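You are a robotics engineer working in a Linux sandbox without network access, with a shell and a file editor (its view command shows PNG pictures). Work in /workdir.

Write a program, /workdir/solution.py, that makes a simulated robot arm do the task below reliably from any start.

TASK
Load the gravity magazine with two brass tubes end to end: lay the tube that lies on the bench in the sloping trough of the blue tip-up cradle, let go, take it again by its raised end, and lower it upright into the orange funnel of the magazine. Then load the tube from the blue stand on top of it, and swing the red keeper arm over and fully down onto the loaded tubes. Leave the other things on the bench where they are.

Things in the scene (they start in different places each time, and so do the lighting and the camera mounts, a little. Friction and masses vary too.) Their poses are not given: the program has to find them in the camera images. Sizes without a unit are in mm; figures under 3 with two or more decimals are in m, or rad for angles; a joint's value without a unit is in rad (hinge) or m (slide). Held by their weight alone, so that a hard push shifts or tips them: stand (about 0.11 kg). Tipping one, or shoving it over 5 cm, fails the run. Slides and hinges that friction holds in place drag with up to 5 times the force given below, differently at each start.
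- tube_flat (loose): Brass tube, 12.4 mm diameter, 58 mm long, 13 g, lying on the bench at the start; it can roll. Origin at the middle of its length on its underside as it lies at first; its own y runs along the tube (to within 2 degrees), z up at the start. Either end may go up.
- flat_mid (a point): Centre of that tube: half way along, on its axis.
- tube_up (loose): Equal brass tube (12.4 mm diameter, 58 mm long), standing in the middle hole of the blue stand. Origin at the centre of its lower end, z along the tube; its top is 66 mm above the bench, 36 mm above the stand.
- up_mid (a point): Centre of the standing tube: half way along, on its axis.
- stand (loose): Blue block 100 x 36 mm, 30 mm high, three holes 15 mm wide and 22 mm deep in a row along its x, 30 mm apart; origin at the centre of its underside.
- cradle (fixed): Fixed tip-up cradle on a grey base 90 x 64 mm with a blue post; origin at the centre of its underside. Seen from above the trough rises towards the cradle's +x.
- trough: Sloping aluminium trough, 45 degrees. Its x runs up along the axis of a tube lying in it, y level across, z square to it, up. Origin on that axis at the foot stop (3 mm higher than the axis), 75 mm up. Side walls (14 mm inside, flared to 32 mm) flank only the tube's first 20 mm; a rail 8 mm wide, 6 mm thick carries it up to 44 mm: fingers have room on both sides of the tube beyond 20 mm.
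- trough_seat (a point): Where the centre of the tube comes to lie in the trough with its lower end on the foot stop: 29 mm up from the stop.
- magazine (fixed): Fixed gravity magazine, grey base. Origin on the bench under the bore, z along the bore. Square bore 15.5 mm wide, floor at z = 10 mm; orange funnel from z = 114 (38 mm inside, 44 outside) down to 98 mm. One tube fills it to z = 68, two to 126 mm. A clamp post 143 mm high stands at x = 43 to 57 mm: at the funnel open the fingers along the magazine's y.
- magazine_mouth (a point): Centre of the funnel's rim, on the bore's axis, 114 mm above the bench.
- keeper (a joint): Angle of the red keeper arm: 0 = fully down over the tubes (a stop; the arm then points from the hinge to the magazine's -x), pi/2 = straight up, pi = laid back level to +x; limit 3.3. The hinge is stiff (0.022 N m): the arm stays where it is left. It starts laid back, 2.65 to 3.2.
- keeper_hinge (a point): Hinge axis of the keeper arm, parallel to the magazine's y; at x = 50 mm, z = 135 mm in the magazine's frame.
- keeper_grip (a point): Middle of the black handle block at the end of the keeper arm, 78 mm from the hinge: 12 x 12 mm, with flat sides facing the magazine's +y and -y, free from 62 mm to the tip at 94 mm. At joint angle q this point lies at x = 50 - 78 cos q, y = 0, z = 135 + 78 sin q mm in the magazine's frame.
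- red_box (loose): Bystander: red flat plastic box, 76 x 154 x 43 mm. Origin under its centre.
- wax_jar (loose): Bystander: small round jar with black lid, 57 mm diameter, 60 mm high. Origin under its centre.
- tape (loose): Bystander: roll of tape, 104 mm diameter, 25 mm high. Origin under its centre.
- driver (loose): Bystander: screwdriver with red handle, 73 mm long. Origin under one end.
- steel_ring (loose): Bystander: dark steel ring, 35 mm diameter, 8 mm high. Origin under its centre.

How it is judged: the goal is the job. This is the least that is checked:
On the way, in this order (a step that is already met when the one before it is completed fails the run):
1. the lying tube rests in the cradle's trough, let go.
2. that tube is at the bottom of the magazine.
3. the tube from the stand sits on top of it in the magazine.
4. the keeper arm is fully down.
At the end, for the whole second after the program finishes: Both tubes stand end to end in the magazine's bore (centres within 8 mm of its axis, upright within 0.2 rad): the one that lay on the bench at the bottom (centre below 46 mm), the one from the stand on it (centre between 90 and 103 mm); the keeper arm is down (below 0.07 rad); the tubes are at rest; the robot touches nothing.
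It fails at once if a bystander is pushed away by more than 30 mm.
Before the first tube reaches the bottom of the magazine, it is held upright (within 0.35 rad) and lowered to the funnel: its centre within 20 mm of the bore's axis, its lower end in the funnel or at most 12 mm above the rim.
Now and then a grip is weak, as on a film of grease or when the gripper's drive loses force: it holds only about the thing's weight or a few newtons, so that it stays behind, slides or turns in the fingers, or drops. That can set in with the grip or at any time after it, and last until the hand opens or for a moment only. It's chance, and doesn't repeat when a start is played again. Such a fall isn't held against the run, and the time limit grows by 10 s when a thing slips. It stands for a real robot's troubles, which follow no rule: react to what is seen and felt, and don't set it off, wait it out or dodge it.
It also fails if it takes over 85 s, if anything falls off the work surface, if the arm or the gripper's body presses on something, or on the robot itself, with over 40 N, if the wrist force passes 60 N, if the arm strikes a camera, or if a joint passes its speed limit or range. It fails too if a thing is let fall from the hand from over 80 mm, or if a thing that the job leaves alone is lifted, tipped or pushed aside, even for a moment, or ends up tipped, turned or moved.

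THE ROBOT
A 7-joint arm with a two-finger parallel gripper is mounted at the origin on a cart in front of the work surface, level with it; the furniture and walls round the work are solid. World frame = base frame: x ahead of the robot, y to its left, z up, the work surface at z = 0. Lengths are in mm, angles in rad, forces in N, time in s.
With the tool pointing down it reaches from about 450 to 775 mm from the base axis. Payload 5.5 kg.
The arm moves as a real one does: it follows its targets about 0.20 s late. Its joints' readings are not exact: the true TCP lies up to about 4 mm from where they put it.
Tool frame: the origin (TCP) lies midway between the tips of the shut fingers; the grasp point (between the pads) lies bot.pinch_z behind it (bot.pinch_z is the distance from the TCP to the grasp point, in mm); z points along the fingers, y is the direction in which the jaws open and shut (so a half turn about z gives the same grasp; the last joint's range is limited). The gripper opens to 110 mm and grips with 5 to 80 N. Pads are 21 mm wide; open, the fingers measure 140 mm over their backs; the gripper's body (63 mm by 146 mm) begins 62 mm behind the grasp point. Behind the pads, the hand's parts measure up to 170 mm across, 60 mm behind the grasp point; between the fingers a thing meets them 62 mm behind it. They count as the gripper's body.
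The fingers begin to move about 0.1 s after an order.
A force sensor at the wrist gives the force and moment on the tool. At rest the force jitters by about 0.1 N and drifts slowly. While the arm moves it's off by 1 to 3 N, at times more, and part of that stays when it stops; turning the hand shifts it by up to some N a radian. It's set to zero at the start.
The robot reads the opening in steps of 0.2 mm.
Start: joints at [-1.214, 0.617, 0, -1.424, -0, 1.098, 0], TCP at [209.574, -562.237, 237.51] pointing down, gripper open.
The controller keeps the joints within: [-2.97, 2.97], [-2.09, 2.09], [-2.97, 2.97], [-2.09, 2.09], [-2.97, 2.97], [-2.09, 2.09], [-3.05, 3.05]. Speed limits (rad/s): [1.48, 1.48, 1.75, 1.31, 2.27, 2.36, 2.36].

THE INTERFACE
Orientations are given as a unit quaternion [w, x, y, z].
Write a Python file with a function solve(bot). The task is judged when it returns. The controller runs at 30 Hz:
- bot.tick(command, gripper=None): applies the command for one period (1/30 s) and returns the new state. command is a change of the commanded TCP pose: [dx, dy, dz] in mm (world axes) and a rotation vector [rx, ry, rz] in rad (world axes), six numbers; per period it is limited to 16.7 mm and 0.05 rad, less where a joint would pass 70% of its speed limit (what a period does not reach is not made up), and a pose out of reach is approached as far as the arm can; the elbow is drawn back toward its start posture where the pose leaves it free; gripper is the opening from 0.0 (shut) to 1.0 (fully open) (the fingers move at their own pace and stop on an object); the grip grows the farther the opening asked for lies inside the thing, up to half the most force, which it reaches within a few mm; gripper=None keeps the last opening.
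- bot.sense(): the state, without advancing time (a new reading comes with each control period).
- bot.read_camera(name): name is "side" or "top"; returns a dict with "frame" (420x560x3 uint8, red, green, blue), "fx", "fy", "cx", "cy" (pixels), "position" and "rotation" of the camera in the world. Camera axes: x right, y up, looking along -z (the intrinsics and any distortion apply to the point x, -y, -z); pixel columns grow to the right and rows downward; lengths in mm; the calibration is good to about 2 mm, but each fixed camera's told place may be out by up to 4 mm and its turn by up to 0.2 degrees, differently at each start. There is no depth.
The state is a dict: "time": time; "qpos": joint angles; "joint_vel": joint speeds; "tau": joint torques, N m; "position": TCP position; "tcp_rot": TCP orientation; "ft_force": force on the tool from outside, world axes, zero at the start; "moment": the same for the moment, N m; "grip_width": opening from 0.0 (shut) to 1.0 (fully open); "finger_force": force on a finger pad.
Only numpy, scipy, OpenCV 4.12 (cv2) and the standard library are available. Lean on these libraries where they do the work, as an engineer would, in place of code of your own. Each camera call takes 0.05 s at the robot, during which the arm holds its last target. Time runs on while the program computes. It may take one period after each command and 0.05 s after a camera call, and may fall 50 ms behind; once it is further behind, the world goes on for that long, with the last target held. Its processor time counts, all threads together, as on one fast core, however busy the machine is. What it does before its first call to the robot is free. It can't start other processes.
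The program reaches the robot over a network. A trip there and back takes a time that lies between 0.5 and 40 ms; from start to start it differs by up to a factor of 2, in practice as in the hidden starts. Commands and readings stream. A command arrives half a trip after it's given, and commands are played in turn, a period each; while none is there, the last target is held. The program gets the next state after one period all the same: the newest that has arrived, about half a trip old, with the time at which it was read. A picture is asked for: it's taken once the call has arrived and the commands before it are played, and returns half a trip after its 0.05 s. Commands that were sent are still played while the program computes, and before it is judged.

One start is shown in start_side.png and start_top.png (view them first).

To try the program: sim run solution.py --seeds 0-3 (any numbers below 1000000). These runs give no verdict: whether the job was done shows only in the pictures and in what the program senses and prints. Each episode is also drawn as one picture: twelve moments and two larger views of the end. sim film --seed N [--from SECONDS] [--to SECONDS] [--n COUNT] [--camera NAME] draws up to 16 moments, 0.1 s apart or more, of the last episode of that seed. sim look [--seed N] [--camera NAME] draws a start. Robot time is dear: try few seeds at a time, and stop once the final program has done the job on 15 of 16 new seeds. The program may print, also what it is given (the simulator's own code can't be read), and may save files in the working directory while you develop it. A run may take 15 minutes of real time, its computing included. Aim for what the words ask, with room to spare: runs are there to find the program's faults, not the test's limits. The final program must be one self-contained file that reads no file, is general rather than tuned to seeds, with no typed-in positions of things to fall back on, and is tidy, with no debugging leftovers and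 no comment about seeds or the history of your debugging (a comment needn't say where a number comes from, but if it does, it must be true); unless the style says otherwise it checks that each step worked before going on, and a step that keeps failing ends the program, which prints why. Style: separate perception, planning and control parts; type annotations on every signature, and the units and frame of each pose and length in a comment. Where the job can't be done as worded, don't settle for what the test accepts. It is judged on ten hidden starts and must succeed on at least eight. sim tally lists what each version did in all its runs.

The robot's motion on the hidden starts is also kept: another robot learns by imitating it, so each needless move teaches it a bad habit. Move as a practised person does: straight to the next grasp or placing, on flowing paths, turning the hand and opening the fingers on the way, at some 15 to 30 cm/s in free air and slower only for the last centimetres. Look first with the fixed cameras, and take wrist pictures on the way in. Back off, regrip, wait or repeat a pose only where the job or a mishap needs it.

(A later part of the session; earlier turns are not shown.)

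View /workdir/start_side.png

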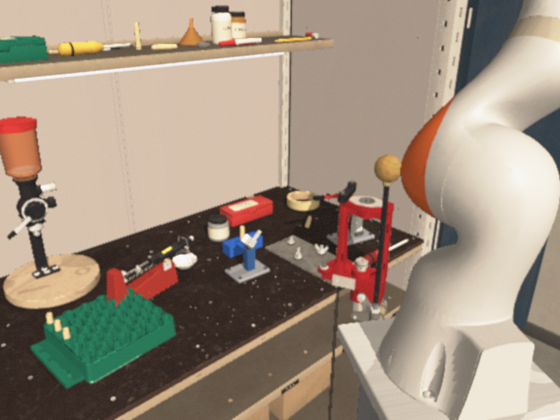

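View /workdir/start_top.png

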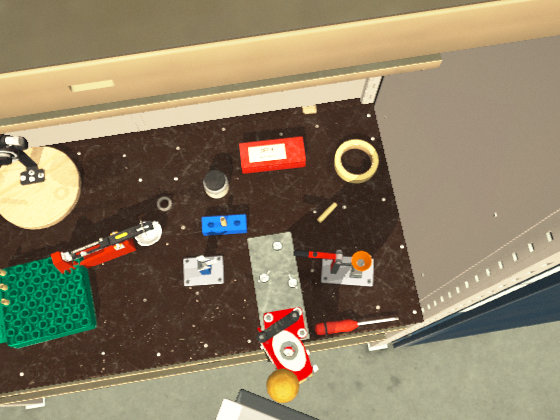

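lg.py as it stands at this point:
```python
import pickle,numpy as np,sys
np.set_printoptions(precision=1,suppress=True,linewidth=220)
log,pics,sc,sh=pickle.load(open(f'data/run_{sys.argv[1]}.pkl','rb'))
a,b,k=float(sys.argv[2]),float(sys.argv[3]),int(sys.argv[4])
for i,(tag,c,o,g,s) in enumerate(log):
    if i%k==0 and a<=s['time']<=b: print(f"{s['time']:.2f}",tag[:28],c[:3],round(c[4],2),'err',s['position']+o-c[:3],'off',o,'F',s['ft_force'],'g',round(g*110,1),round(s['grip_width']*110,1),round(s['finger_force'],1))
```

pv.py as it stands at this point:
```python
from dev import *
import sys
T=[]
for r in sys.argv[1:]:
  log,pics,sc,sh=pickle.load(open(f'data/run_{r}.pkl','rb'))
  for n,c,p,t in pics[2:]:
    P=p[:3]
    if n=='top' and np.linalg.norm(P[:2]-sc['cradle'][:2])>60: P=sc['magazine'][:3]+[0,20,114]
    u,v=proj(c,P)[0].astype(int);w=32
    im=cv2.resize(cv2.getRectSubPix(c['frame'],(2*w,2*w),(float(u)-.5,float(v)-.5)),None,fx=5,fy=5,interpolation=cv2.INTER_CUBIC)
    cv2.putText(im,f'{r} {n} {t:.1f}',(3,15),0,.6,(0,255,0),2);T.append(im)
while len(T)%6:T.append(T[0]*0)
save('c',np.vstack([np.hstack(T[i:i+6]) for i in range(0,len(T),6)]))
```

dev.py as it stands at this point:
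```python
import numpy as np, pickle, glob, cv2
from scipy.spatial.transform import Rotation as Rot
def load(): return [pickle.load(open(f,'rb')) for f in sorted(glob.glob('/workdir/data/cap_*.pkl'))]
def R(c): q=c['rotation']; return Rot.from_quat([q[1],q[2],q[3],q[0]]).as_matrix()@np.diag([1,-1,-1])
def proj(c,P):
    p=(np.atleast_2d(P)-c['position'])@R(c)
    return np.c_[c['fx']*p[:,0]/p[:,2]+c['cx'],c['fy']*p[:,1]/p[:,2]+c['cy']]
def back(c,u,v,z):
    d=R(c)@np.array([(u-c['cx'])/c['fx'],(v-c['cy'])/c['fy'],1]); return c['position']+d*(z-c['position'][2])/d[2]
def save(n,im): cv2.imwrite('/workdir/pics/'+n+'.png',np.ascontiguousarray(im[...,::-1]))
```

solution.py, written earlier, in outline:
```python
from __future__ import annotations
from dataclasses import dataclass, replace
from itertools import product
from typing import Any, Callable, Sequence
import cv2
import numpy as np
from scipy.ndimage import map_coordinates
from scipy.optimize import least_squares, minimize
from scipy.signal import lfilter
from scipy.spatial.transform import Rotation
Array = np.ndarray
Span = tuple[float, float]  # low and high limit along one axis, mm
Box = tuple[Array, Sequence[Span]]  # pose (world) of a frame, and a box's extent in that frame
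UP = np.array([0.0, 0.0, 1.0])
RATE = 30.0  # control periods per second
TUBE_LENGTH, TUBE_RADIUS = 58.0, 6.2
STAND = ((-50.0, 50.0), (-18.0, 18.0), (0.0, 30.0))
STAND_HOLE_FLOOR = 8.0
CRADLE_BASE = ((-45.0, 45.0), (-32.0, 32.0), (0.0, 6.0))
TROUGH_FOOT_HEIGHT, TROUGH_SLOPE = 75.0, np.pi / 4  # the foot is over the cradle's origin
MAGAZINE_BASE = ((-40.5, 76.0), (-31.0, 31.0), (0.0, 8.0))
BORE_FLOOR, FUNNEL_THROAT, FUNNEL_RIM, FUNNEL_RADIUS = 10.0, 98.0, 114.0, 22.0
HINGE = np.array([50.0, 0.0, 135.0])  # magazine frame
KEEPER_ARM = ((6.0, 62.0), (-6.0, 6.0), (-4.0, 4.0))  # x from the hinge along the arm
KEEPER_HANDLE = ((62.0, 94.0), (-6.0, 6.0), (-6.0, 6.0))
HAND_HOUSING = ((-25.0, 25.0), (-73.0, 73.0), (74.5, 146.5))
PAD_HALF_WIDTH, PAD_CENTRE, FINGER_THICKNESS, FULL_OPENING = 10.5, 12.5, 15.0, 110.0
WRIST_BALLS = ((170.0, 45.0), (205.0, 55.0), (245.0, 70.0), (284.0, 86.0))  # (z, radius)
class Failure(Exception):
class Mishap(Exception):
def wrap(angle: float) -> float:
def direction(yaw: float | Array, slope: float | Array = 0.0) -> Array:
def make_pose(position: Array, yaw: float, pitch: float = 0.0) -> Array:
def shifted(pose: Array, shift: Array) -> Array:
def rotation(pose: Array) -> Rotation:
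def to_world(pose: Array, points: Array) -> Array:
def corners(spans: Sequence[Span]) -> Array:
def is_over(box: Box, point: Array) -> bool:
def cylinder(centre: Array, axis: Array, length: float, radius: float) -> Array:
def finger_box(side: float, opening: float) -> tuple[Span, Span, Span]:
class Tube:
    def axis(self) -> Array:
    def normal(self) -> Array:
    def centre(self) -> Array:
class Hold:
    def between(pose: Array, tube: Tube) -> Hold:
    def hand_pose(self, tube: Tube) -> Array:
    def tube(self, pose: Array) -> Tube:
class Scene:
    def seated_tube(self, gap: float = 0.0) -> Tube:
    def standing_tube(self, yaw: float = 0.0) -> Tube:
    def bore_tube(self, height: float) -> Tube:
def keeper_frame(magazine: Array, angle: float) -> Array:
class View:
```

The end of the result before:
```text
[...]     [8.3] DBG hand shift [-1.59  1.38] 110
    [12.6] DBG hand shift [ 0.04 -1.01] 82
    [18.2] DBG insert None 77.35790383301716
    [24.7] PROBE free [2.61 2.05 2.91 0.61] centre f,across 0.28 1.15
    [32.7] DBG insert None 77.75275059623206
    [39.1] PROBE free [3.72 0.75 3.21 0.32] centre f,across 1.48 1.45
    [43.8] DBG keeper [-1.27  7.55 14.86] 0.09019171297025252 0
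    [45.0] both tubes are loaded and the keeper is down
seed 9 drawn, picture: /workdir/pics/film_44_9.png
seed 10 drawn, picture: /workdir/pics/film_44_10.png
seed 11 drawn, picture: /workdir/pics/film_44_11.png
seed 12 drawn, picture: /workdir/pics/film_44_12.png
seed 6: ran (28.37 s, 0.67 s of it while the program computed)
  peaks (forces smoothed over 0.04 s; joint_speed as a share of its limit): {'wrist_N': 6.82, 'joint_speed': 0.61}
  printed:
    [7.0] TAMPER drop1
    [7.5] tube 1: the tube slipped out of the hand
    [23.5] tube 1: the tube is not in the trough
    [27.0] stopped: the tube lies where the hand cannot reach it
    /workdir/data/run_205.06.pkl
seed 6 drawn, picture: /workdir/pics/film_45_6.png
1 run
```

```bash
cd /workdir; sim film --seed 6 --from 14 --to 24 --n 16 --camera side; python3 lg.py 205.06 15 22 5; python3 pv.py 205.06; ls -t data/run* | head -6; for f in $(ls -t data/run*|head -5); do python3 - $f <<'E'
import pickle,sys,numpy as np
log=pickle.load(open(sys.argv[1],'rb'))[0]
F=[np.linalg.norm(l[4]['ft_force']) for l in log];k=int(np.argmax(F));print(sys.argv[1],F[k],log[k][0],log[k][4]['time'])
E
done
```

View /workdir/pics/c.png

View /workdir/pics/film_45_6.png

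```text
picture: /workdir/pics/part_1_6.png
15.11 move<feel<take_from_bench [562.2 125.1   9.1] 0.42 err [-0.   0.   1.3] off [0. 0. 0.] F [-1.8 -0.1  0.7] g 44.5 44.5 0.0
15.28 move<feel<take_from_bench [562.2 125.1   8. ] 0.42 err [-0.  -0.   1.3] off [0. 0. 0.] F [-1.8 -0.3  0.6] g 44.5 44.5 0.0
15.44 move<feel<take_from_bench [562.2 125.1   6.9] 0.42 err [ 0.  -0.   1.3] off [0. 0. 0.] F [-1.7  0.   0.5] g 44.5 44.5 0.0
15.61 move<feel<take_from_bench [562.2 125.1   6. ] 0.42 err [-0.   0.   1.1] off [0. 0. 0.] F [-1.7 -0.2  0.5] g 44.5 44.5 0.0
15.78 move<feel<take_from_bench [562.2 125.1   5.8] 0.42 err [-0.   0.   0.5] off [0. 0. 0.] F [-1.6  0.   0.6] g 44.5 44.5 0.0
15.94 close<grip_tube<take_from_be [562.2 125.1   5.8] 0.42 err [-0.   0.   0.1] off [0. 0. 0.] F [-1.7 -0.1  0.5] g 41.5 44.5 0.0
16.11 close<grip_tube<take_from_be [562.2 125.1   5.8] 0.42 err [-0. -0.  0.] off [0. 0. 0.] F [-1.6 -0.   0.4] g 26.5 40.6 0.0
16.27 close<grip_tube<take_from_be [562.2 125.1   5.8] 0.42 err [0. 0. 0.] off [0. 0. 0.] F [-1.6 -0.1  0.4] g 14.4 26.4 0.0
16.44 close<grip_tube<take_from_be [562.2 125.1   5.8] 0.42 err [-0. -0. -0.] off [0. 0. 0.] F [-1.7 -0.1  0.5] g 9.7 14.8 0.1
16.61 close<grip_tube<take_from_be [562.2 125.1   5.8] 0.42 err [-0. -0.  0.] off [0. 0. 0.] F [-1.6 -0.5  1. ] g 6.0 10.9 38.2
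17.01 move<carry<lay_in_trough [562.2 125.1   6.1] 0.42 err [ 0.  -0.  -0.3] off [0. 0. 0.] F [-1.6 -0.5  1.1] g 6.0 10.9 38.2
17.18 move<carry<lay_in_trough [562.2 125.1  16.8] 0.42 err [ -0.1  -0.  -10. ] off [0. 0. 0.] F [-1.9 -0.2 -0.5] g 6.0 10.9 38.2
17.34 move<carry<lay_in_trough [562.2 125.1  40.8] 0.42 err [ -0.1  -0.1 -24.1] off [0. 0. 0.] F [-2.5  0.3 -1.1] g 6.0 10.9 38.2
17.51 move<carry<lay_in_trough [556.2 133.8  66.2] 0.39 err [  5.8  -8.1 -28.8] off [0. 0. 0.] F [-0.  -0.4 -0.2] g 6.0 10.9 38.2
17.68 move<carry<lay_in_trough [542.9 152.8  86.1] 0.33 err [ 13.7 -18.9 -24.5] off [0. 0. 0.] F [-2.1 -1.  -0.8] g 6.0 10.9 38.2
17.84 move<carry<lay_in_trough [529.4 172.2 103.9] 0.26 err [ 16.  -21.9 -21.6] off [0. 0. 0.] F [-2.  -0.3  0.6] g 6.0 10.9 38.2
18.01 move<carry<lay_in_trough [514.3 193.8 123.5] 0.19 err [ 17.9 -24.4 -22.6] off [0. 0. 0.] F [-1.4 -0.8  0.1] g 6.0 10.9 38.2
18.18 move<carry<lay_in_trough [499.7 212.5 139.4] 0.11 err [ 17.8 -22.1 -19.3] off [0. 0. 0.] F [-1.3 -1.6  0.7] g 6.0 10.9 38.2
18.34 move<carry<lay_in_trough [488.4 221.7 144.2] 0.02 err [ 14.7 -13.1  -8.8] off [0. 0. 0.] F [-2.7 -0.9  0.2] g 6.0 10.9 38.2
18.51 move<carry<lay_in_trough [478.  228.8 146.6] -0.07 err [12.9 -9.1 -4.3] off [0. 0. 0.] F [-1.4  0.8  1.2] g 6.0 10.9 38.2
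18.68 move<carry<lay_in_trough [468.8 235.1 148.7] -0.14 err [11.3 -7.8 -3.3] off [0. 0. 0.] F [-1.1 -1.   0.5] g 6.0 10.9 38.2
18.84 move<carry<lay_in_trough [460.7 240.6 150.5] -0.21 err [ 9.7 -6.9 -2.9] off [0. 0. 0.] F [-2.   0.6  0.7] g 6.0 10.9 38.2
19.01 move<carry<lay_in_trough [453.1 245.8 152.2] -0.28 err [ 8.8 -6.4 -2.8] off [0. 0. 0.] F [-2.2  0.1  0.7] g 6.0 10.9 38.2
19.18 move<carry<lay_in_trough [444.2 251.8 153.8] -0.34 err [ 9.9 -7.  -2.6] off [0. 0. 0.] F [-1.8  0.5 -0.2] g 6.0 10.9 38.2
19.34 move<carry<lay_in_trough [426.9 263.  153.2] -0.37 err [ 17.6 -11.6  -0.5] off [0. 0. 0.] F [ 0.2 -0.3 -0.3] g 6.0 10.9 38.2
19.51 move<carry<lay_in_trough [420.9 266.8 152.5] -0.37 err [ 9.5 -5.9  0.4] off [0. 0. 0.] F [-1.6  0.8 -0.5] g 6.0 10.9 38.2
19.68 settle<carry<lay_in_trough [420.9 266.9 152.5] -0.37 err [ 2.1 -1.2  0.1] off [0. 0. 0.] F [-0.6  0.5  0.1] g 6.0 10.9 38.2
20.01 move<feel<lay_in_trough [418.  265.3 152.4] -0.37 err [ 0.1 -0.   0.1] off [-2.9 -1.6  0. ] F [-0.3  0.   0.1] g 6.0 10.9 38.2
20.18 move<feel<lay_in_trough [418.3 266.3 145.3] -0.37 err [-0.2 -1.   6.8] off [-2.9 -1.6  0. ] F [-0.2  0.1  0.9] g 6.0 10.9 38.2
20.34 move<feel<lay_in_trough [419.5 268.1 126.6] -0.37 err [-1.  -1.7 18.3] off [-2.9 -1.6  0. ] F [-0.9  0.1  0.1] g 6.0 10.9 38.2
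20.51 move<feel<lay_in_trough [421.4 266.1 117.4] -0.37 err [-1.9  1.4 12.8] off [-2.9 -1.6  0. ] F [-0.9  0.6 -0.6] g 6.0 10.9 38.2
20.68 move<feel<lay_in_trough [422.5 264.6 114.5] -0.37 err [-1.5  1.8  5.5] off [-2.9 -1.6  0. ] F [-0.6  0.3 -1.2] g 6.0 10.9 38.2
20.84 move<feel<lay_in_trough [423.2 263.6 113.3] -0.37 err [-1.   1.3  2.3] off [-2.9 -1.6  0. ] F [-1.7 -0.3  0.8] g 6.0 10.9 38.2
21.01 move<feel<lay_in_trough [423.9 262.6 112.1] -0.37 err [-1.   1.1  1.5] off [-2.9 -1.6  0. ] F [-3.4 -0.3  1.7] g 6.0 10.9 38.2
21.18 move<feel<lay_in_trough [424.6 261.7 110.9] -0.37 err [-0.9  1.1  1.4] off [-2.9 -1.6  0. ] F [-3.7  0.3  2.6] g 6.0 10.5 39.0
21.34 move<feel<lay_in_trough [425.1 260.9 110. ] -0.37 err [-0.9  1.   1.2] off [-2.9 -1.6  0. ] F [-4.9  0.9  3.9] g 6.0 10.5 39.1
21.51 feel<lay_in_trough [425.2 260.7 109.8] -0.37 err [-0.5  0.4  0.5] off [-2.9 -1.6  0. ] F [-3.1  1.6  3. ] g 6.0 10.2 39.4
21.68 release<lay_in_trough [425.2 260.7 109.8] -0.37 err [-0.2  0.2  0.1] off [-2.9 -1.6  0. ] F [-4.2  1.5  4. ] g 12.0 10.2 39.4
21.84 release<lay_in_trough [425.2 260.7 109.8] -0.37 err [-0.   0.1  0.1] off [-2.9 -1.6  0. ] F [-0.2  0.1  0.1] g 27.0 13.0 0.0
data/run_205.06.pkl
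data/run_198.41.pkl
data/run_208.86.pkl
data/run_192.73.pkl
data/run_202.04.pkl
data/run_195.31.pkl
data/run_205.06.pkl 7.294145638497979 move<feel<lay_in_trough 21.475
data/run_198.41.pkl 35.925583622299634 close<swing_keeper<close_keeper 41.725
data/run_208.86.pkl 16.538374282326487 release<_release<swing_keeper<close_keeper 45.6667
data/run_192.73.pkl 18.000427376054315 swing_keeper<close_keeper 44.125
data/run_202.04.pkl 17.857097091480533 swing_keeper<close_keeper 43.85
```

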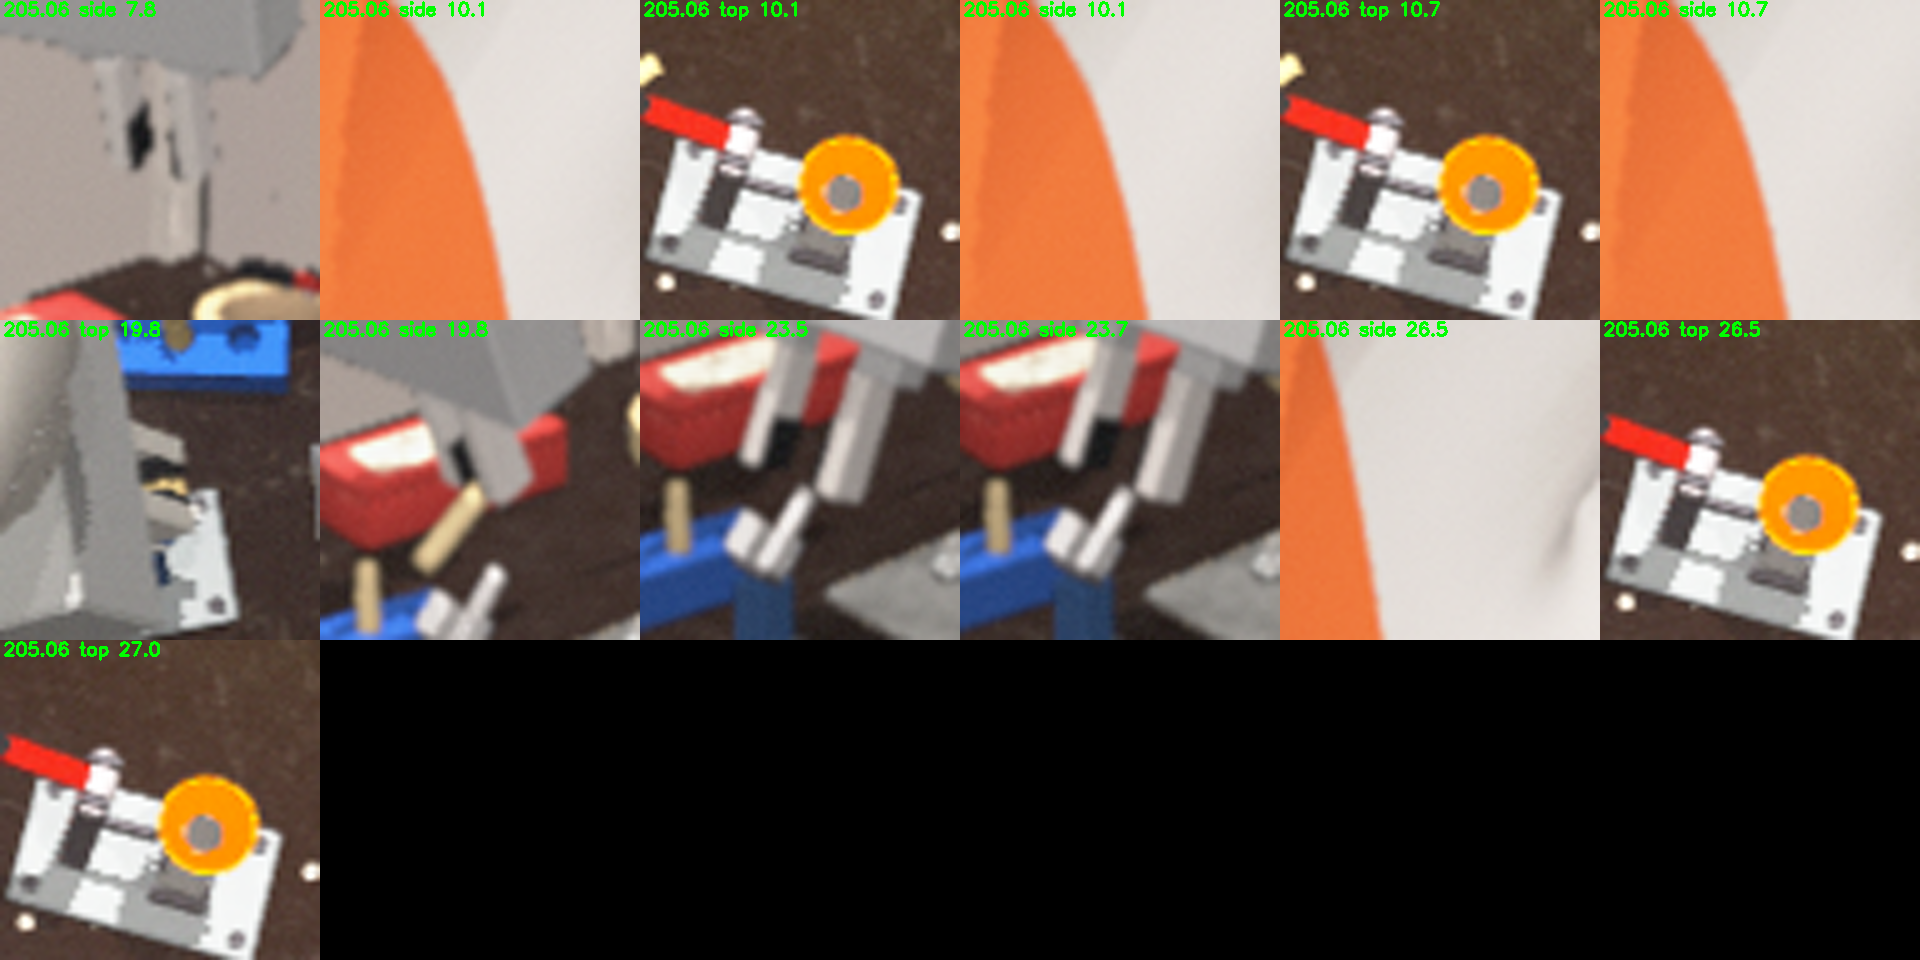

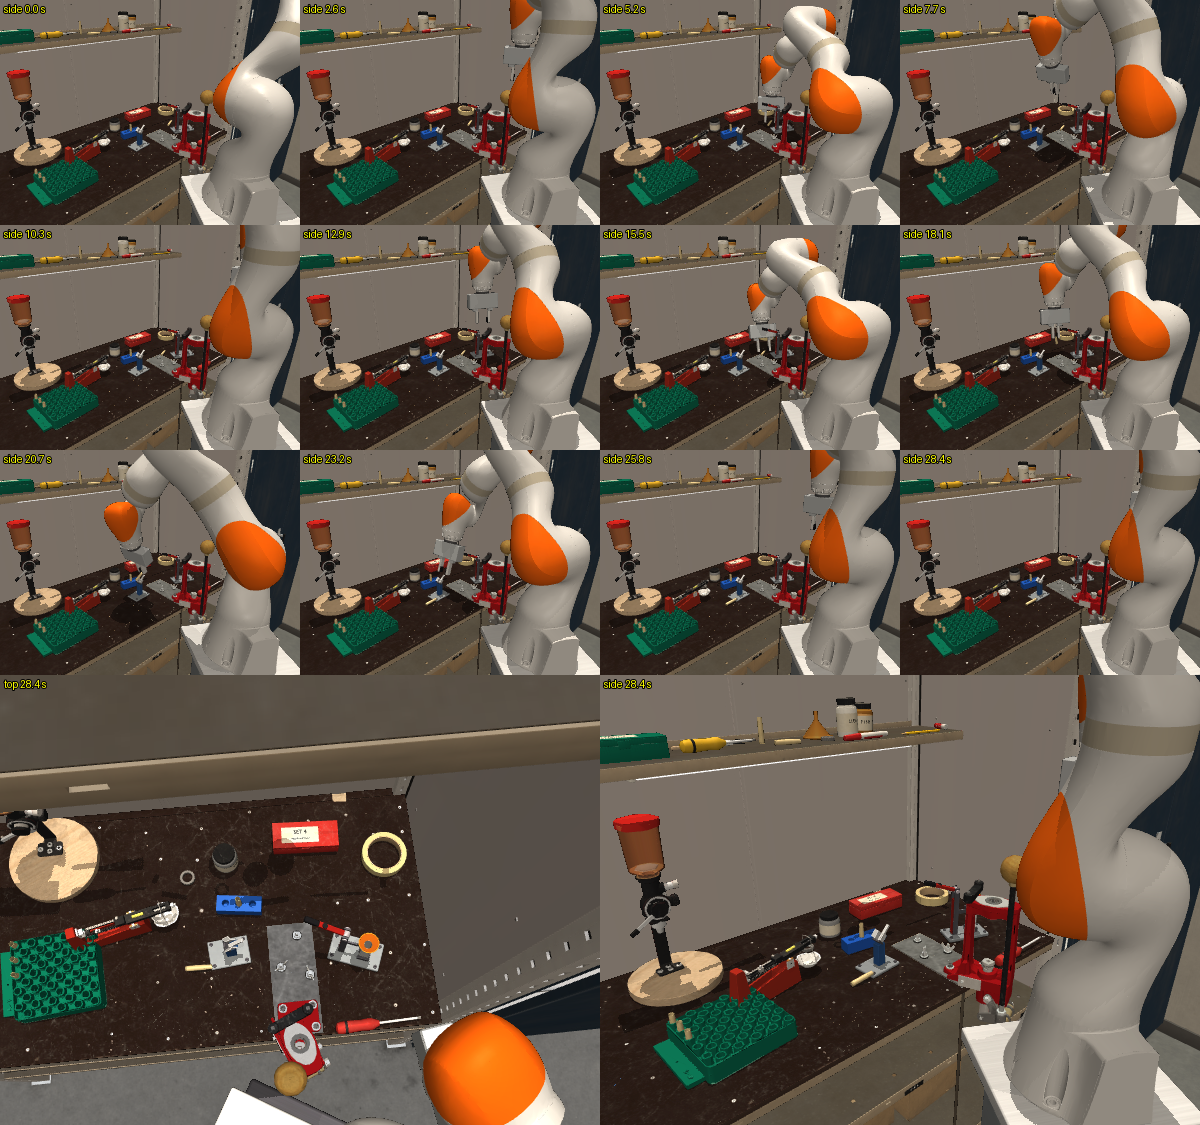

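```bash
cd /workdir; python3 lg.py 198.41 41.2 42.6 1;  python3 lg.py 198.41 5 7 4; python3 lg.py 198.41 9.4 11.3 3;  python3 lg.py 198.41 16.5 20.3 3;python3 pv.py 198.41; cat > off4.py <<'E'
from dev import save
from solution import *
import pickle
np.set_printoptions(precision=2,suppress=True)
T=[]
for f in('205.06','198.41'):
  log,pics,sc,sh=pickle.load(open(f'data/run_{f}.pkl','rb'));print(sc)
  for n,c,p,t in pics[2:]:
    if n=='top' and np.linalg.norm(p[:2]-sc['cradle'][:2])<60:
        v=View([c],np.zeros(2));d=find_hand_shift(v,p,11);u,w=v.project(p[:3]+rotation(p).apply([0,0,70])).astype(int);k=6
        im=cv2.resize(c['frame'][w-50:w+50,u-50:u+50],None,fx=k,fy=k,interpolation=cv2.INTER_CUBIC)
        cv2.polylines(im,[cv2.convexHull((((v.project(to_world(p,corners(HAND_HOUSING))+d)-[u-50,w-50]+.5)*k-.5)).round().astype('i4'))],True,(255,0,255));T.append(im)
save('a',np.hstack(T))
E
python3 off4.py
```

View /workdir/pics/a.png

```text
41.23 settle<swing_keeper<close_ke [468.9 137.3 154. ] -0.35 err [ 0.  -0.1  0.6] off [-3.7  0.2  0. ] F [-0.3  0.   0.2] g 34.0 34.0 0.0
41.26 close<swing_keeper<close_kee [468.9 137.3 154. ] -0.35 err [-0.  -0.1  0.5] off [-3.7  0.2  0. ] F [-0.2  0.1  0.2] g 31.0 34.0 0.0
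41.29 close<swing_keeper<close_kee [468.9 137.3 154. ] -0.35 err [ 0.  -0.   0.3] off [-3.7  0.2  0. ] F [-0.2 -0.1  0.3] g 28.0 34.0 0.0
41.33 close<swing_keeper<close_kee [468.9 137.3 154. ] -0.35 err [ 0.  -0.   0.2] off [-3.7  0.2  0. ] F [-0.2  0.1  0.5] g 25.0 34.0 0.0
41.36 close<swing_keeper<close_kee [468.9 137.3 154. ] -0.35 err [ 0.  -0.   0.2] off [-3.7  0.2  0. ] F [-0.2  0.1  0.3] g 22.0 34.0 0.0
41.39 close<swing_keeper<close_kee [468.9 137.3 154. ] -0.35 err [-0.  -0.   0.1] off [-3.7  0.2  0. ] F [-0.2  0.1  0.3] g 19.0 32.4 0.0
41.42 close<swing_keeper<close_kee [468.9 137.3 154. ] -0.35 err [ 0.  -0.   0.1] off [-3.7  0.2  0. ] F [-0.2  0.   0.3] g 16.3 30.3 0.0
41.46 close<swing_keeper<close_kee [468.9 137.3 154. ] -0.35 err [ 0.  -0.   0.1] off [-3.7  0.2  0. ] F [-0.1  0.   0.4] g 14.8 27.6 0.0
41.49 close<swing_keeper<close_kee [468.9 137.3 154. ] -0.35 err [ 0. -0.  0.] off [-3.7  0.2  0. ] F [-0.2 -0.   0.2] g 13.9 24.8 0.0
41.52 close<swing_keeper<close_kee [468.9 137.3 154. ] -0.35 err [-0. -0.  0.] off [-3.7  0.2  0. ] F [-0.1 -0.   0.4] g 13.0 21.9 0.5
41.56 close<swing_keeper<close_kee [468.9 137.3 154. ] -0.35 err [0.4 0.2 0.1] off [-3.7  0.2  0. ] F [16.2  0.1 -3.9] g 12.1 19.1 7.8
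41.59 close<swing_keeper<close_kee [468.9 137.3 154. ] -0.35 err [1.  0.3 0.2] off [-3.7  0.2  0. ] F [23.8 -1.4 -5.2] g 12.1 17.1 11.1
41.62 close<swing_keeper<close_kee [468.9 137.3 154. ] -0.35 err [1.1 0.3 0.3] off [-4.   0.1 -0. ] F [28.1 -2.1 -5.7] g 12.1 15.7 13.2
41.66 close<swing_keeper<close_kee [468.9 137.3 154. ] -0.35 err [1.  0.2 0.4] off [-4.5 -0.1 -0. ] F [31.8 -2.2 -6.9] g 12.1 14.4 15.0
41.69 close<swing_keeper<close_kee [468.9 137.3 154. ] -0.35 err [0.7 0.1 0.5] off [-5.1 -0.2 -0. ] F [35.  -2.3 -7.6] g 12.1 13.5 16.6
41.73 close<swing_keeper<close_kee [468.9 137.3 154. ] -0.35 err [0.4 0.  0.5] off [-5.7 -0.4 -0. ] F [35.  -2.4 -7.7] g 12.1 13.0 16.6
41.76 close<swing_keeper<close_kee [468.9 137.3 154. ] -0.35 err [ 0.  -0.1  0.5] off [-6.2 -0.5 -0. ] F [33.8 -2.3 -7.4] g 12.1 12.7 16.0
41.79 close<swing_keeper<close_kee [468.9 137.3 154. ] -0.35 err [-0.4 -0.2  0.5] off [-6.8 -0.7 -0. ] F [31.6 -2.4 -6.4] g 12.1 12.7 14.9
41.83 close<swing_keeper<close_kee [468.9 137.3 154. ] -0.35 err [-0.7 -0.3  0.5] off [-7.4 -0.8 -0. ] F [28.4 -2.4 -4.9] g 12.1 12.5 13.5
41.86 close<swing_keeper<close_kee [468.9 137.3 154. ] -0.35 err [-1.1 -0.4  0.5] off [-8. -1. -0.] F [24.7 -2.1 -3.7] g 12.1 12.5 11.8
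41.89 close<swing_keeper<close_kee [468.9 137.3 154. ] -0.35 err [-1.4 -0.5  0.4] off [-8.5 -1.2 -0. ] F [21.3 -1.6 -2.8] g 12.1 12.5 10.1
41.92 close<swing_keeper<close_kee [468.9 137.3 154. ] -0.35 err [-1.7 -0.6  0.4] off [-9.  -1.3 -0. ] F [17.1 -1.6 -2.1] g 12.1 12.3 8.2
41.96 close<swing_keeper<close_kee [468.9 137.3 154. ] -0.35 err [-1.8 -0.6  0.3] off [-9.5 -1.4 -0. ] F [13.1 -1.1 -1.5] g 12.1 12.3 6.2
41.99 close<swing_keeper<close_kee [468.9 137.3 154. ] -0.35 err [-1.9 -0.6  0.3] off [-9.8 -1.5 -0. ] F [ 8.8 -1.  -0.8] g 12.1 12.3 4.3
42.02 close<swing_keeper<close_kee [468.9 137.3 154. ] -0.35 err [-1.9 -0.6  0.2] off [-10.   -1.6  -0. ] F [ 4.9 -0.7  0. ] g 12.1 12.3 2.4
42.06 close<swing_keeper<close_kee [468.9 137.3 154. ] -0.35 err [-1.8 -0.6  0.1] off [-10.2  -1.6  -0. ] F [1.3 0.2 1. ] g 11.7 12.1 0.7
42.09 close<swing_keeper<close_kee [468.9 137.3 154. ] -0.35 err [-1.6 -0.5  0.1] off [-10.2  -1.6  -0. ] F [-0.6  0.8  0.2] g 11.7 12.1 0.0
42.12 close<swing_keeper<close_kee [468.9 137.3 154. ] -0.35 err [-1.4 -0.4  0. ] off [-10.2  -1.6  -0. ] F [-3.6  0.7  1.4] g 11.7 12.1 1.6
42.16 close<swing_keeper<close_kee [468.9 137.3 154. ] -0.35 err [-1.2 -0.4 -0. ] off [-10.2  -1.6  -0. ] F [-6.3  0.9  2.4] g 11.7 12.1 2.8
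42.19 close<swing_keeper<close_kee [468.9 137.3 154. ] -0.35 err [-1.1 -0.3 -0. ] off [-10.2  -1.6  -0. ] F [-9.5  1.   3.1] g 11.7 11.9 4.3
42.23 move<swing_keeper<close_keep [468.9 137.3 154. ] -0.35 err [-1.  -0.3 -0.1] off [-10.2  -1.6  -0. ] F [-10.7   1.1   3.6] g 11.7 11.9 7.1
42.26 move<swing_keeper<close_keep [468.9 137.3 154.1] -0.35 err [-0.9 -0.2 -0.2] off [-10.1  -1.6  -0. ] F [-11.6   1.1   3.8] g 11.7 11.9 8.4
42.29 move<swing_keeper<close_keep [469.  137.2 154.3] -0.35 err [-0.8 -0.1 -0.4] off [-10.   -1.6  -0. ] F [-12.2   0.8   4. ] g 11.7 11.9 8.5
42.33 move<swing_keeper<close_keep [469.  136.9 154.9] -0.35 err [-0.8  0.3 -1. ] off [-9.9 -1.5 -0. ] F [-12.4   0.9   4. ] g 11.7 11.9 8.5
42.36 move<swing_keeper<close_keep [469.2 136.3 156.1] -0.35 err [-0.8  0.9 -2.2] off [-9.8 -1.5 -0. ] F [-12.6   1.2   2.6] g 11.7 11.9 8.5
42.39 move<swing_keeper<close_keep [469.5 135.4 157.9] -0.35 err [-1.   1.8 -3.9] off [-9.7 -1.5 -0. ] F [-12.2   1.3   1.4] g 11.7 11.9 8.5
42.42 move<swing_keeper<close_keep [469.8 134.  160.4] -0.35 err [-1.3  3.1 -6.2] off [-9.6 -1.4 -0. ] F [-11.3   1.7   0.3] g 11.7 11.9 8.5
42.46 move<swing_keeper<close_keep [470.3 132.1 163.6] -0.35 err [-1.6  4.8 -8.9] off [-9.4 -1.4 -0. ] F [-10.6   2.   -1.5] g 11.7 11.9 8.5
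42.49 move<swing_keeper<close_keep [471.  129.9 167.2] -0.35 err [ -2.1   6.6 -11.7] off [-9.4 -1.4 -0. ] F [-9.7  1.5 -1.6] g 11.7 11.9 8.5
42.52 move<swing_keeper<close_keep [471.7 127.3 171. ] -0.35 err [ -2.5   8.6 -14.3] off [-9.3 -1.4 -0. ] F [-9.1  1.2 -1.9] g 11.7 11.9 8.5
42.56 move<swing_keeper<close_keep [472.5 124.3 174.8] -0.35 err [ -3.   10.5 -16.4] off [-9.2 -1.3 -0. ] F [-8.6  1.  -2.2] g 11.7 11.9 8.5
42.59 move<swing_keeper<close_keep [473.3 121.2 178.6] -0.35 err [ -3.5  12.4 -18. ] off [-9.1 -1.3 -0. ] F [-8.3  0.8 -1.9] g 11.7 11.9 8.5
5.08 move<feel<take_from_bench [579.1  69.5   6.8] 0.42 err [-0.  -0.   0.3] off [0. 0. 0.] F [ 0.7  1.4 -0.2] g 39.2 39.2 0.0
5.21 feel<take_from_bench [579.1  69.5   6.8] 0.42 err [-0.  -0.   0.1] off [0. 0. 0.] F [ 0.7  1.5 -0.2] g 39.2 39.2 0.0
5.34 close<grip_tube<take_from_be [579.1  69.5   6.8] 0.42 err [-0. -0.  0.] off [0. 0. 0.] F [ 0.8  1.5 -0.2] g 27.2 39.2 0.0
5.47 close<grip_tube<take_from_be [579.1  69.5   6.8] 0.42 err [-0. -0. -0.] off [0. 0. 0.] F [ 0.7  1.3 -0.2] g 15.9 29.9 0.0
5.61 close<grip_tube<take_from_be [579.1  69.5   6.8] 0.42 err [-0. -0.  0.] off [0. 0. 0.] F [ 0.7  1.3 -0.1] g 11.9 18.5 0.0
5.74 close<grip_tube<take_from_be [579.1  69.5   6.8] 0.42 err [-0.  0. -0.] off [0. 0. 0.] F [ 0.7  1.2 -0.1] g 6.9 12.8 1.7
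5.88 close<grip_tube<take_from_be [579.1  69.5   6.8] 0.42 err [-0. -0.  0.] off [0. 0. 0.] F [0.7 1.4 0.7] g 6.0 11.2 37.6
6.35 move<carry<lay_in_trough [579.1  69.5   7.1] 0.42 err [ 0.  -0.  -0.3] off [0. 0. 0.] F [0.5 1.1 0.7] g 6.0 11.2 37.6
6.48 move<carry<lay_in_trough [579.1  69.5  14.1] 0.42 err [-0.  -0.  -6.9] off [0. 0. 0.] F [ 0.5  1.5 -0.9] g 6.0 11.2 37.6
6.62 move<carry<lay_in_trough [579.1  69.5  31.8] 0.42 err [ -0.1  -0.  -19.7] off [0. 0. 0.] F [ 0.5  2.2 -1.7] g 6.0 11.2 37.5
6.75 move<carry<lay_in_trough [578.   70.8  51.4] 0.42 err [  1.1  -1.4 -26.3] off [0. 0. 0.] F [ 0.7  1.9 -0.3] g 6.0 11.2 37.5
6.88 move<carry<lay_in_trough [567.   84.3  68.1] 0.4 err [ 11.2 -13.6 -25.3] off [0. 0. 0.] F [2.  0.5 0.4] g 6.0 11.2 37.5
9.42 settle<carry<lay_in_trough [379.7 297.1 147.5] -0.37 err [ 0.2 -0.2 -0.1] off [0. 0. 0.] F [-0.2  0.5  0.4] g 6.0 11.2 37.5
9.68 move<feel<lay_in_trough [372.4 294.9 147.2] -0.37 err [-0.  -0.1  0.3] off [-7.3 -2.3  0. ] F [-0.3  0.4  0.2] g 6.0 11.2 37.5
9.78 move<feel<lay_in_trough [373.1 295.7 143.3] -0.37 err [-0.7 -0.8  4.1] off [-7.3 -2.3  0. ] F [-0.4  0.4  0.7] g 6.0 11.2 37.5
9.88 move<feel<lay_in_trough [374.8 297.7 132.9] -0.37 err [-2.1 -2.4 12.7] off [-7.3 -2.3  0. ] F [-1.1 -0.2  1.6] g 6.0 11.2 37.5
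9.98 move<feel<lay_in_trough [376.9 299.1 121.5] -0.37 err [-3.2 -2.7 18.6] off [-7.3 -2.3  0. ] F [-0.3  0.3  1.3] g 6.0 11.2 37.5
10.08 move<feel<lay_in_trough [378.6 298.5 114.4] -0.37 err [-3.2 -0.7 16.7] off [-7.3 -2.3  0. ] F [0.6 0.8 0.7] g 6.0 11.2 37.5
10.18 move<feel<lay_in_trough [379.8 297.  110.7] -0.37 err [-2.7  1.4 11.7] off [-7.3 -2.3  0. ] F [-0.1  0.4 -0.1] g 6.0 11.2 37.5
10.28 move<feel<lay_in_trough [380.5 296.  108.9] -0.37 err [-2.   1.8  7.1] off [-7.3 -2.3  0. ] F [ 0.3  0.2 -0.2] g 6.0 11.2 37.5
10.38 move<feel<lay_in_trough [380.9 295.4 108. ] -0.37 err [-1.4  1.5  3.9] off [-7.3 -2.3  0. ] F [-0.4  0.6 -0.4] g 6.0 11.2 37.5
10.48 move<feel<lay_in_trough [381.3 294.8 107.3] -0.37 err [-1.   1.4  2.4] off [-7.3 -2.3  0. ] F [0.7 2.  1.2] g 6.0 11.2 37.6
10.58 move<feel<lay_in_trough [381.7 294.2 106.6] -0.37 err [-0.7  1.4  1.8] off [-7.3 -2.3  0. ] F [1.  2.8 2.4] g 6.0 11.2 37.7
10.68 move<feel<lay_in_trough [382.1 293.7 105.9] -0.37 err [-0.7  1.4  1.6] off [-7.3 -2.3  0. ] F [0.8 2.6 1.9] g 6.0 11.0 38.7
10.78 move<feel<lay_in_trough [382.5 293.1 105.2] -0.37 err [-0.6  1.5  1.5] off [-7.3 -2.3  0. ] F [1.3 3.4 1.9] g 6.0 10.9 38.8
10.88 move<feel<lay_in_trough [382.9 292.5 104.5] -0.37 err [-0.5  1.6  1.5] off [-7.3 -2.3  0. ] F [2.2 4.6 2.3] g 6.0 10.9 38.9
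10.98 move<feel<lay_in_trough [383.2 292.1 104. ] -0.37 err [-0.4  1.5  1.4] off [-7.3 -2.3  0. ] F [3.6 5.  2.1] g 6.0 10.9 39.0
11.08 move<feel<lay_in_trough [383.4 291.9 103.8] -0.37 err [-0.1  1.2  1. ] off [-7.3 -2.3  0. ] F [4.3 5.2 1.8] g 6.0 10.9 39.0
11.18 feel<lay_in_trough [383.4 291.9 103.7] -0.37 err [0.2 0.9 0.6] off [-7.3 -2.3  0. ] F [4.9 5.4 1. ] g 6.0 10.9 39.0
11.28 feel<lay_in_trough [383.4 291.9 103.7] -0.37 err [0.4 0.7 0.3] off [-7.3 -2.3  0. ] F [5.5 5.  0.9] g 6.0 10.9 39.0
16.55 move<carry<put_in_magazine [446.5  87.1 208.6] -0.12 err [-28.6  44.6  -4.9] off [-3.7  0.2  0. ] F [-0.2 -1.6  1. ] g 6.0 11.4 39.1
16.65 move<carry<put_in_magazine [464.1  65.4 208.8] -0.19 err [-32.3  43.5  -2.8] off [-3.7  0.2  0. ] F [-1.5  0.  -0.1] g 6.0 11.4 39.1
16.75 move<carry<put_in_magazine [481.4  44.  209. ] -0.27 err [-33.5  42.7  -2. ] off [-3.7  0.2  0. ] F [-1.7  0.1  0.6] g 6.0 11.4 39.1
16.85 move<carry<put_in_magazine [494.9  27.3 209.2] -0.32 err [-30.   37.5  -1.6] off [-3.7  0.2  0. ] F [0.2 0.2 0.9] g 6.0 11.4 39.1
16.95 move<carry<put_in_magazine [500.4  20.5 209.3] -0.35 err [-19.9  24.8  -1.3] off [-3.7  0.2  0. ] F [ 0.4  0.2 -0.3] g 6.0 11.4 39.1
17.05 settle<carry<put_in_magazine [501.   19.8 209.3] -0.35 err [-9.5 11.7 -0.8] off [-3.7  0.2  0. ] F [ 0.6 -1.  -0.1] g 6.0 11.4 39.1
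17.15 settle<carry<put_in_magazine [501.   19.8 209.3] -0.35 err [-3.8  4.7 -0.4] off [-3.7  0.2  0. ] F [ 0.9 -0.7  0. ] g 6.0 11.4 39.1
17.25 settle<carry<put_in_magazine [501.   19.8 209.3] -0.35 err [-1.4  1.8 -0.2] off [-3.7  0.2  0. ] F [-0.2  0.  -0.1] g 6.0 11.4 39.1
17.35 settle<carry<put_in_magazine [501.   19.8 209.3] -0.35 err [-0.5  0.6 -0.1] off [-3.7  0.2  0. ] F [-0.3  0.3 -0. ] g 6.0 11.4 39.1
17.52 move<feel<put_in_magazine [501.   19.8 209. ] -0.35 err [-0.1  0.1  0.3] off [-3.7  0.2  0. ] F [ 0.1  0.3 -0.2] g 6.0 11.4 39.2
17.62 move<feel<put_in_magazine [501.   19.8 204.9] -0.35 err [-0.   0.   4.2] off [-3.7  0.2  0. ] F [0.2 0.3 0.2] g 6.0 11.4 39.2
17.73 move<feel<put_in_magazine [501.   19.8 194. ] -0.35 err [ 0.1  0.  13.4] off [-3.7  0.2  0. ] F [-0.1 -0.   1.1] g 6.0 11.4 39.2
17.82 move<feel<put_in_magazine [501.   19.8 179.9] -0.35 err [ 0.2  0.  21.5] off [-3.7  0.2  0. ] F [0.1 0.2 1.7] g 6.0 11.4 39.2
17.93 move<feel<put_in_magazine [501.   19.8 169.1] -0.35 err [ 0.1  0.  22. ] off [-3.7  0.2  0. ] F [-0.9  0.5  1.4] g 6.0 11.4 39.2
18.02 move<feel<put_in_magazine [501.   19.8 162.6] -0.35 err [ 0.2  0.  17.3] off [-3.7  0.2  0. ] F [-0.3 -0.1 -0.5] g 6.0 11.4 39.2
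18.12 move<feel<put_in_magazine [501.   19.8 157.6] -0.35 err [ 0.1  0.  13. ] off [-3.7  0.2  0. ] F [-0.9 -0.1 -0.5] g 6.0 11.4 39.1
18.23 move<feel<put_in_magazine [501.   19.8 153. ] -0.35 err [ 0.   0.  10.6] off [-3.7  0.2  0. ] F [ 0.1  0.4 -1. ] g 6.0 11.4 39.2
18.32 move<feel<put_in_magazine [501.   19.8 150. ] -0.35 err [0.  0.  8.1] off [-3.7  0.2  0. ] F [-0.2  0.4 -0.1] g 6.0 11.4 39.2
18.43 move<feel<put_in_magazine [501.   19.8 148.3] -0.35 err [0.  0.  5.4] off [-3.7  0.2  0. ] F [-0.4  0.2 -0.3] g 6.0 11.4 39.1
18.52 move<feel<put_in_magazine [501.   19.8 147. ] -0.35 err [-0.  -0.   3.7] off [-3.7  0.2  0. ] F [-0.3  0.1 -0.2] g 6.0 11.4 39.2
18.62 move<feel<put_in_magazine [501.   19.8 145.7] -0.35 err [-0. -0.  3.] off [-3.7  0.2  0. ] F [-0.5  0.4  0.1] g 6.0 11.4 39.2
18.73 move<feel<put_in_magazine [501.   19.8 144.4] -0.35 err [-0.   0.   2.7] off [-3.7  0.2  0. ] F [-0.2  0.6  0.2] g 6.0 11.4 39.1
18.82 move<feel<put_in_magazine [501.   19.8 143.1] -0.35 err [-0.  -0.   2.6] off [-3.7  0.2  0. ] F [-0.3  0.7  0.5] g 6.0 11.4 39.1
18.93 move<feel<put_in_magazine [501.   19.8 141.8] -0.35 err [-0.   0.   2.6] off [-3.7  0.2  0. ] F [-0.3  0.6  0.4] g 6.0 11.4 39.1
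19.02 move<feel<put_in_magazine [501.   19.8 140.4] -0.35 err [0.  0.  2.6] off [-3.7  0.2  0. ] F [-0.4  0.6  0.2] g 6.0 11.4 39.1
19.12 move<feel<put_in_magazine [501.   19.8 138.8] -0.35 err [-0.  -0.   2.9] off [-3.7  0.2  0. ] F [-0.5  0.2  0.4] g 6.0 11.4 39.2
19.23 move<feel<put_in_magazine [501.   19.8 136.6] -0.35 err [ 0.  -0.   3.7] off [-3.7  0.2  0. ] F [0.1 0.5 0.3] g 6.0 11.4 39.2
19.32 move<feel<put_in_magazine [501.   19.8 134.1] -0.35 err [0.  0.  4.4] off [-3.7  0.2  0. ] F [-0.   0.8  0.5] g 6.0 11.4 39.2
19.43 move<feel<put_in_magazine [501.   19.8 131.6] -0.35 err [0.  0.  4.7] off [-3.7  0.2  0. ] F [-0.   0.9  0.1] g 6.0 11.4 39.2
19.52 move<feel<put_in_magazine [501.   19.8 129.1] -0.35 err [0.  0.  4.8] off [-3.7  0.2  0. ] F [0.1 0.4 0.6] g 6.0 11.4 39.2
19.62 move<feel<put_in_magazine [501.   19.8 126.6] -0.35 err [0.1 0.  4.9] off [-3.7  0.2  0. ] F [0.6 0.5 0.5] g 6.0 11.4 39.2
19.73 move<feel<put_in_magazine [501.   19.8 124.2] -0.35 err [0.1 0.1 4.8] off [-3.7  0.2  0. ] F [1.2 0.5 0.6] g 6.0 11.4 39.2
19.82 move<feel<put_in_magazine [501.   19.8 122.6] -0.35 err [0.2 0.1 4. ] off [-3.7  0.2  0. ] F [1.9 0.5 0.4] g 6.0 11.4 39.3
19.93 move<feel<put_in_magazine [501.   19.8 122.1] -0.35 err [0.2 0.1 2.4] off [-3.7  0.2  0. ] F [2.4 0.7 1. ] g 6.0 11.4 39.3
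20.02 feel<put_in_magazine [501.   19.8 122.1] -0.35 err [0.3 0.1 1.1] off [-3.7  0.2  0. ] F [2.7 1.2 0.8] g 6.0 11.4 39.3
20.12 wait<_release<put_in_magazin [501.   19.8 122.1] -0.35 err [0.3 0.2 0.5] off [-3.7  0.2  0. ] F [3.  1.4 0.9] g 6.0 11.4 39.3
20.23 wait<_release<put_in_magazin [501.   19.8 122.1] -0.35 err [0.3 0.2 0.2] off [-3.7  0.2  0. ] F [3.  1.4 0.8] g 6.0 11.4 39.3
{'stand': array([510.08, 314.  ,   0.  ,   1.96,   0.  ,   0.  ]), 'cradle': array([405.13, 289.  ,   0.  ,  -0.95,   0.  ,   0.  ]), 'magazine': array([525.66,  16.31,   0.  ,   1.73,   0.  ,   0.  ]), 'keeper_angle': 2.7699493241927415, 'bystanders': [(array([716.07, 243.04,   0.  ,   2.06,   0.  ,   0.  ]), ((-79.0, 79.0), (-41.0, 41.0), (0.0, 43.0))), (array([758.17,  63.63,   0.  ,   0.  ,   0.  ,   0.  ]), ((-52.0, 52.0), (-24.0, 24.0), (0.0, 25.0))), (array([758.17,  63.63,   0.  ,   0.79,   0.  ,   0.  ]), ((-52.0, 52.0), (-24.0, 24.0), (0.0, 25.0))), (array([758.17,  63.63,   0.  ,   1.57,   0.  ,   0.  ]), ((-52.0, 52.0), (-24.0, 24.0), (0.0, 25.0))), (array([758.17,  63.63,   0.  ,   2.36,   0.  ,   0.  ]), ((-52.0, 52.0), (-24.0, 24.0), (0.0, 25.0)))], 'stand_loaded': True}
DBG hand shift [-2.87 -1.58] 65
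{'stand': array([481.5 , 284.65,   0.  ,   2.14,   0.  ,   0.  ]), 'cradle': array([367.66, 314.09,   0.  ,  -0.95,   0.  ,   0.  ]), 'magazine': array([500.96,  19.89,   0.  ,   1.84,   0.  ,   0.  ]), 'keeper_angle': 2.708323816044541, 'bystanders': [(array([691.8 , 245.61,   0.  ,   1.99,   0.  ,   0.  ]), ((-79.0, 79.0), (-41.0, 41.0), (0.0, 43.0))), (array([739.23,  32.56,   0.  ,   0.  ,   0.  ,   0.  ]), ((-52.0, 52.0), (-24.0, 24.0), (0.0, 25.0))), (array([739.23,  32.56,   0.  ,   0.79,   0.  ,   0.  ]), ((-52.0, 52.0), (-24.0, 24.0), (0.0, 25.0))), (array([739.23,  32.56,   0.  ,   1.57,   0.  ,   0.  ]), ((-52.0, 52.0), (-24.0, 24.0), (0.0, 25.0))), (array([739.23,  32.56,   0.  ,   2.36,   0.  ,   0.  ]), ((-52.0, 52.0), (-24.0, 24.0), (0.0, 25.0)))], 'stand_loaded': False}
DBG hand shift [-7.33 -2.27] 93
DBG hand shift [-0.82 -0.74] 48
```

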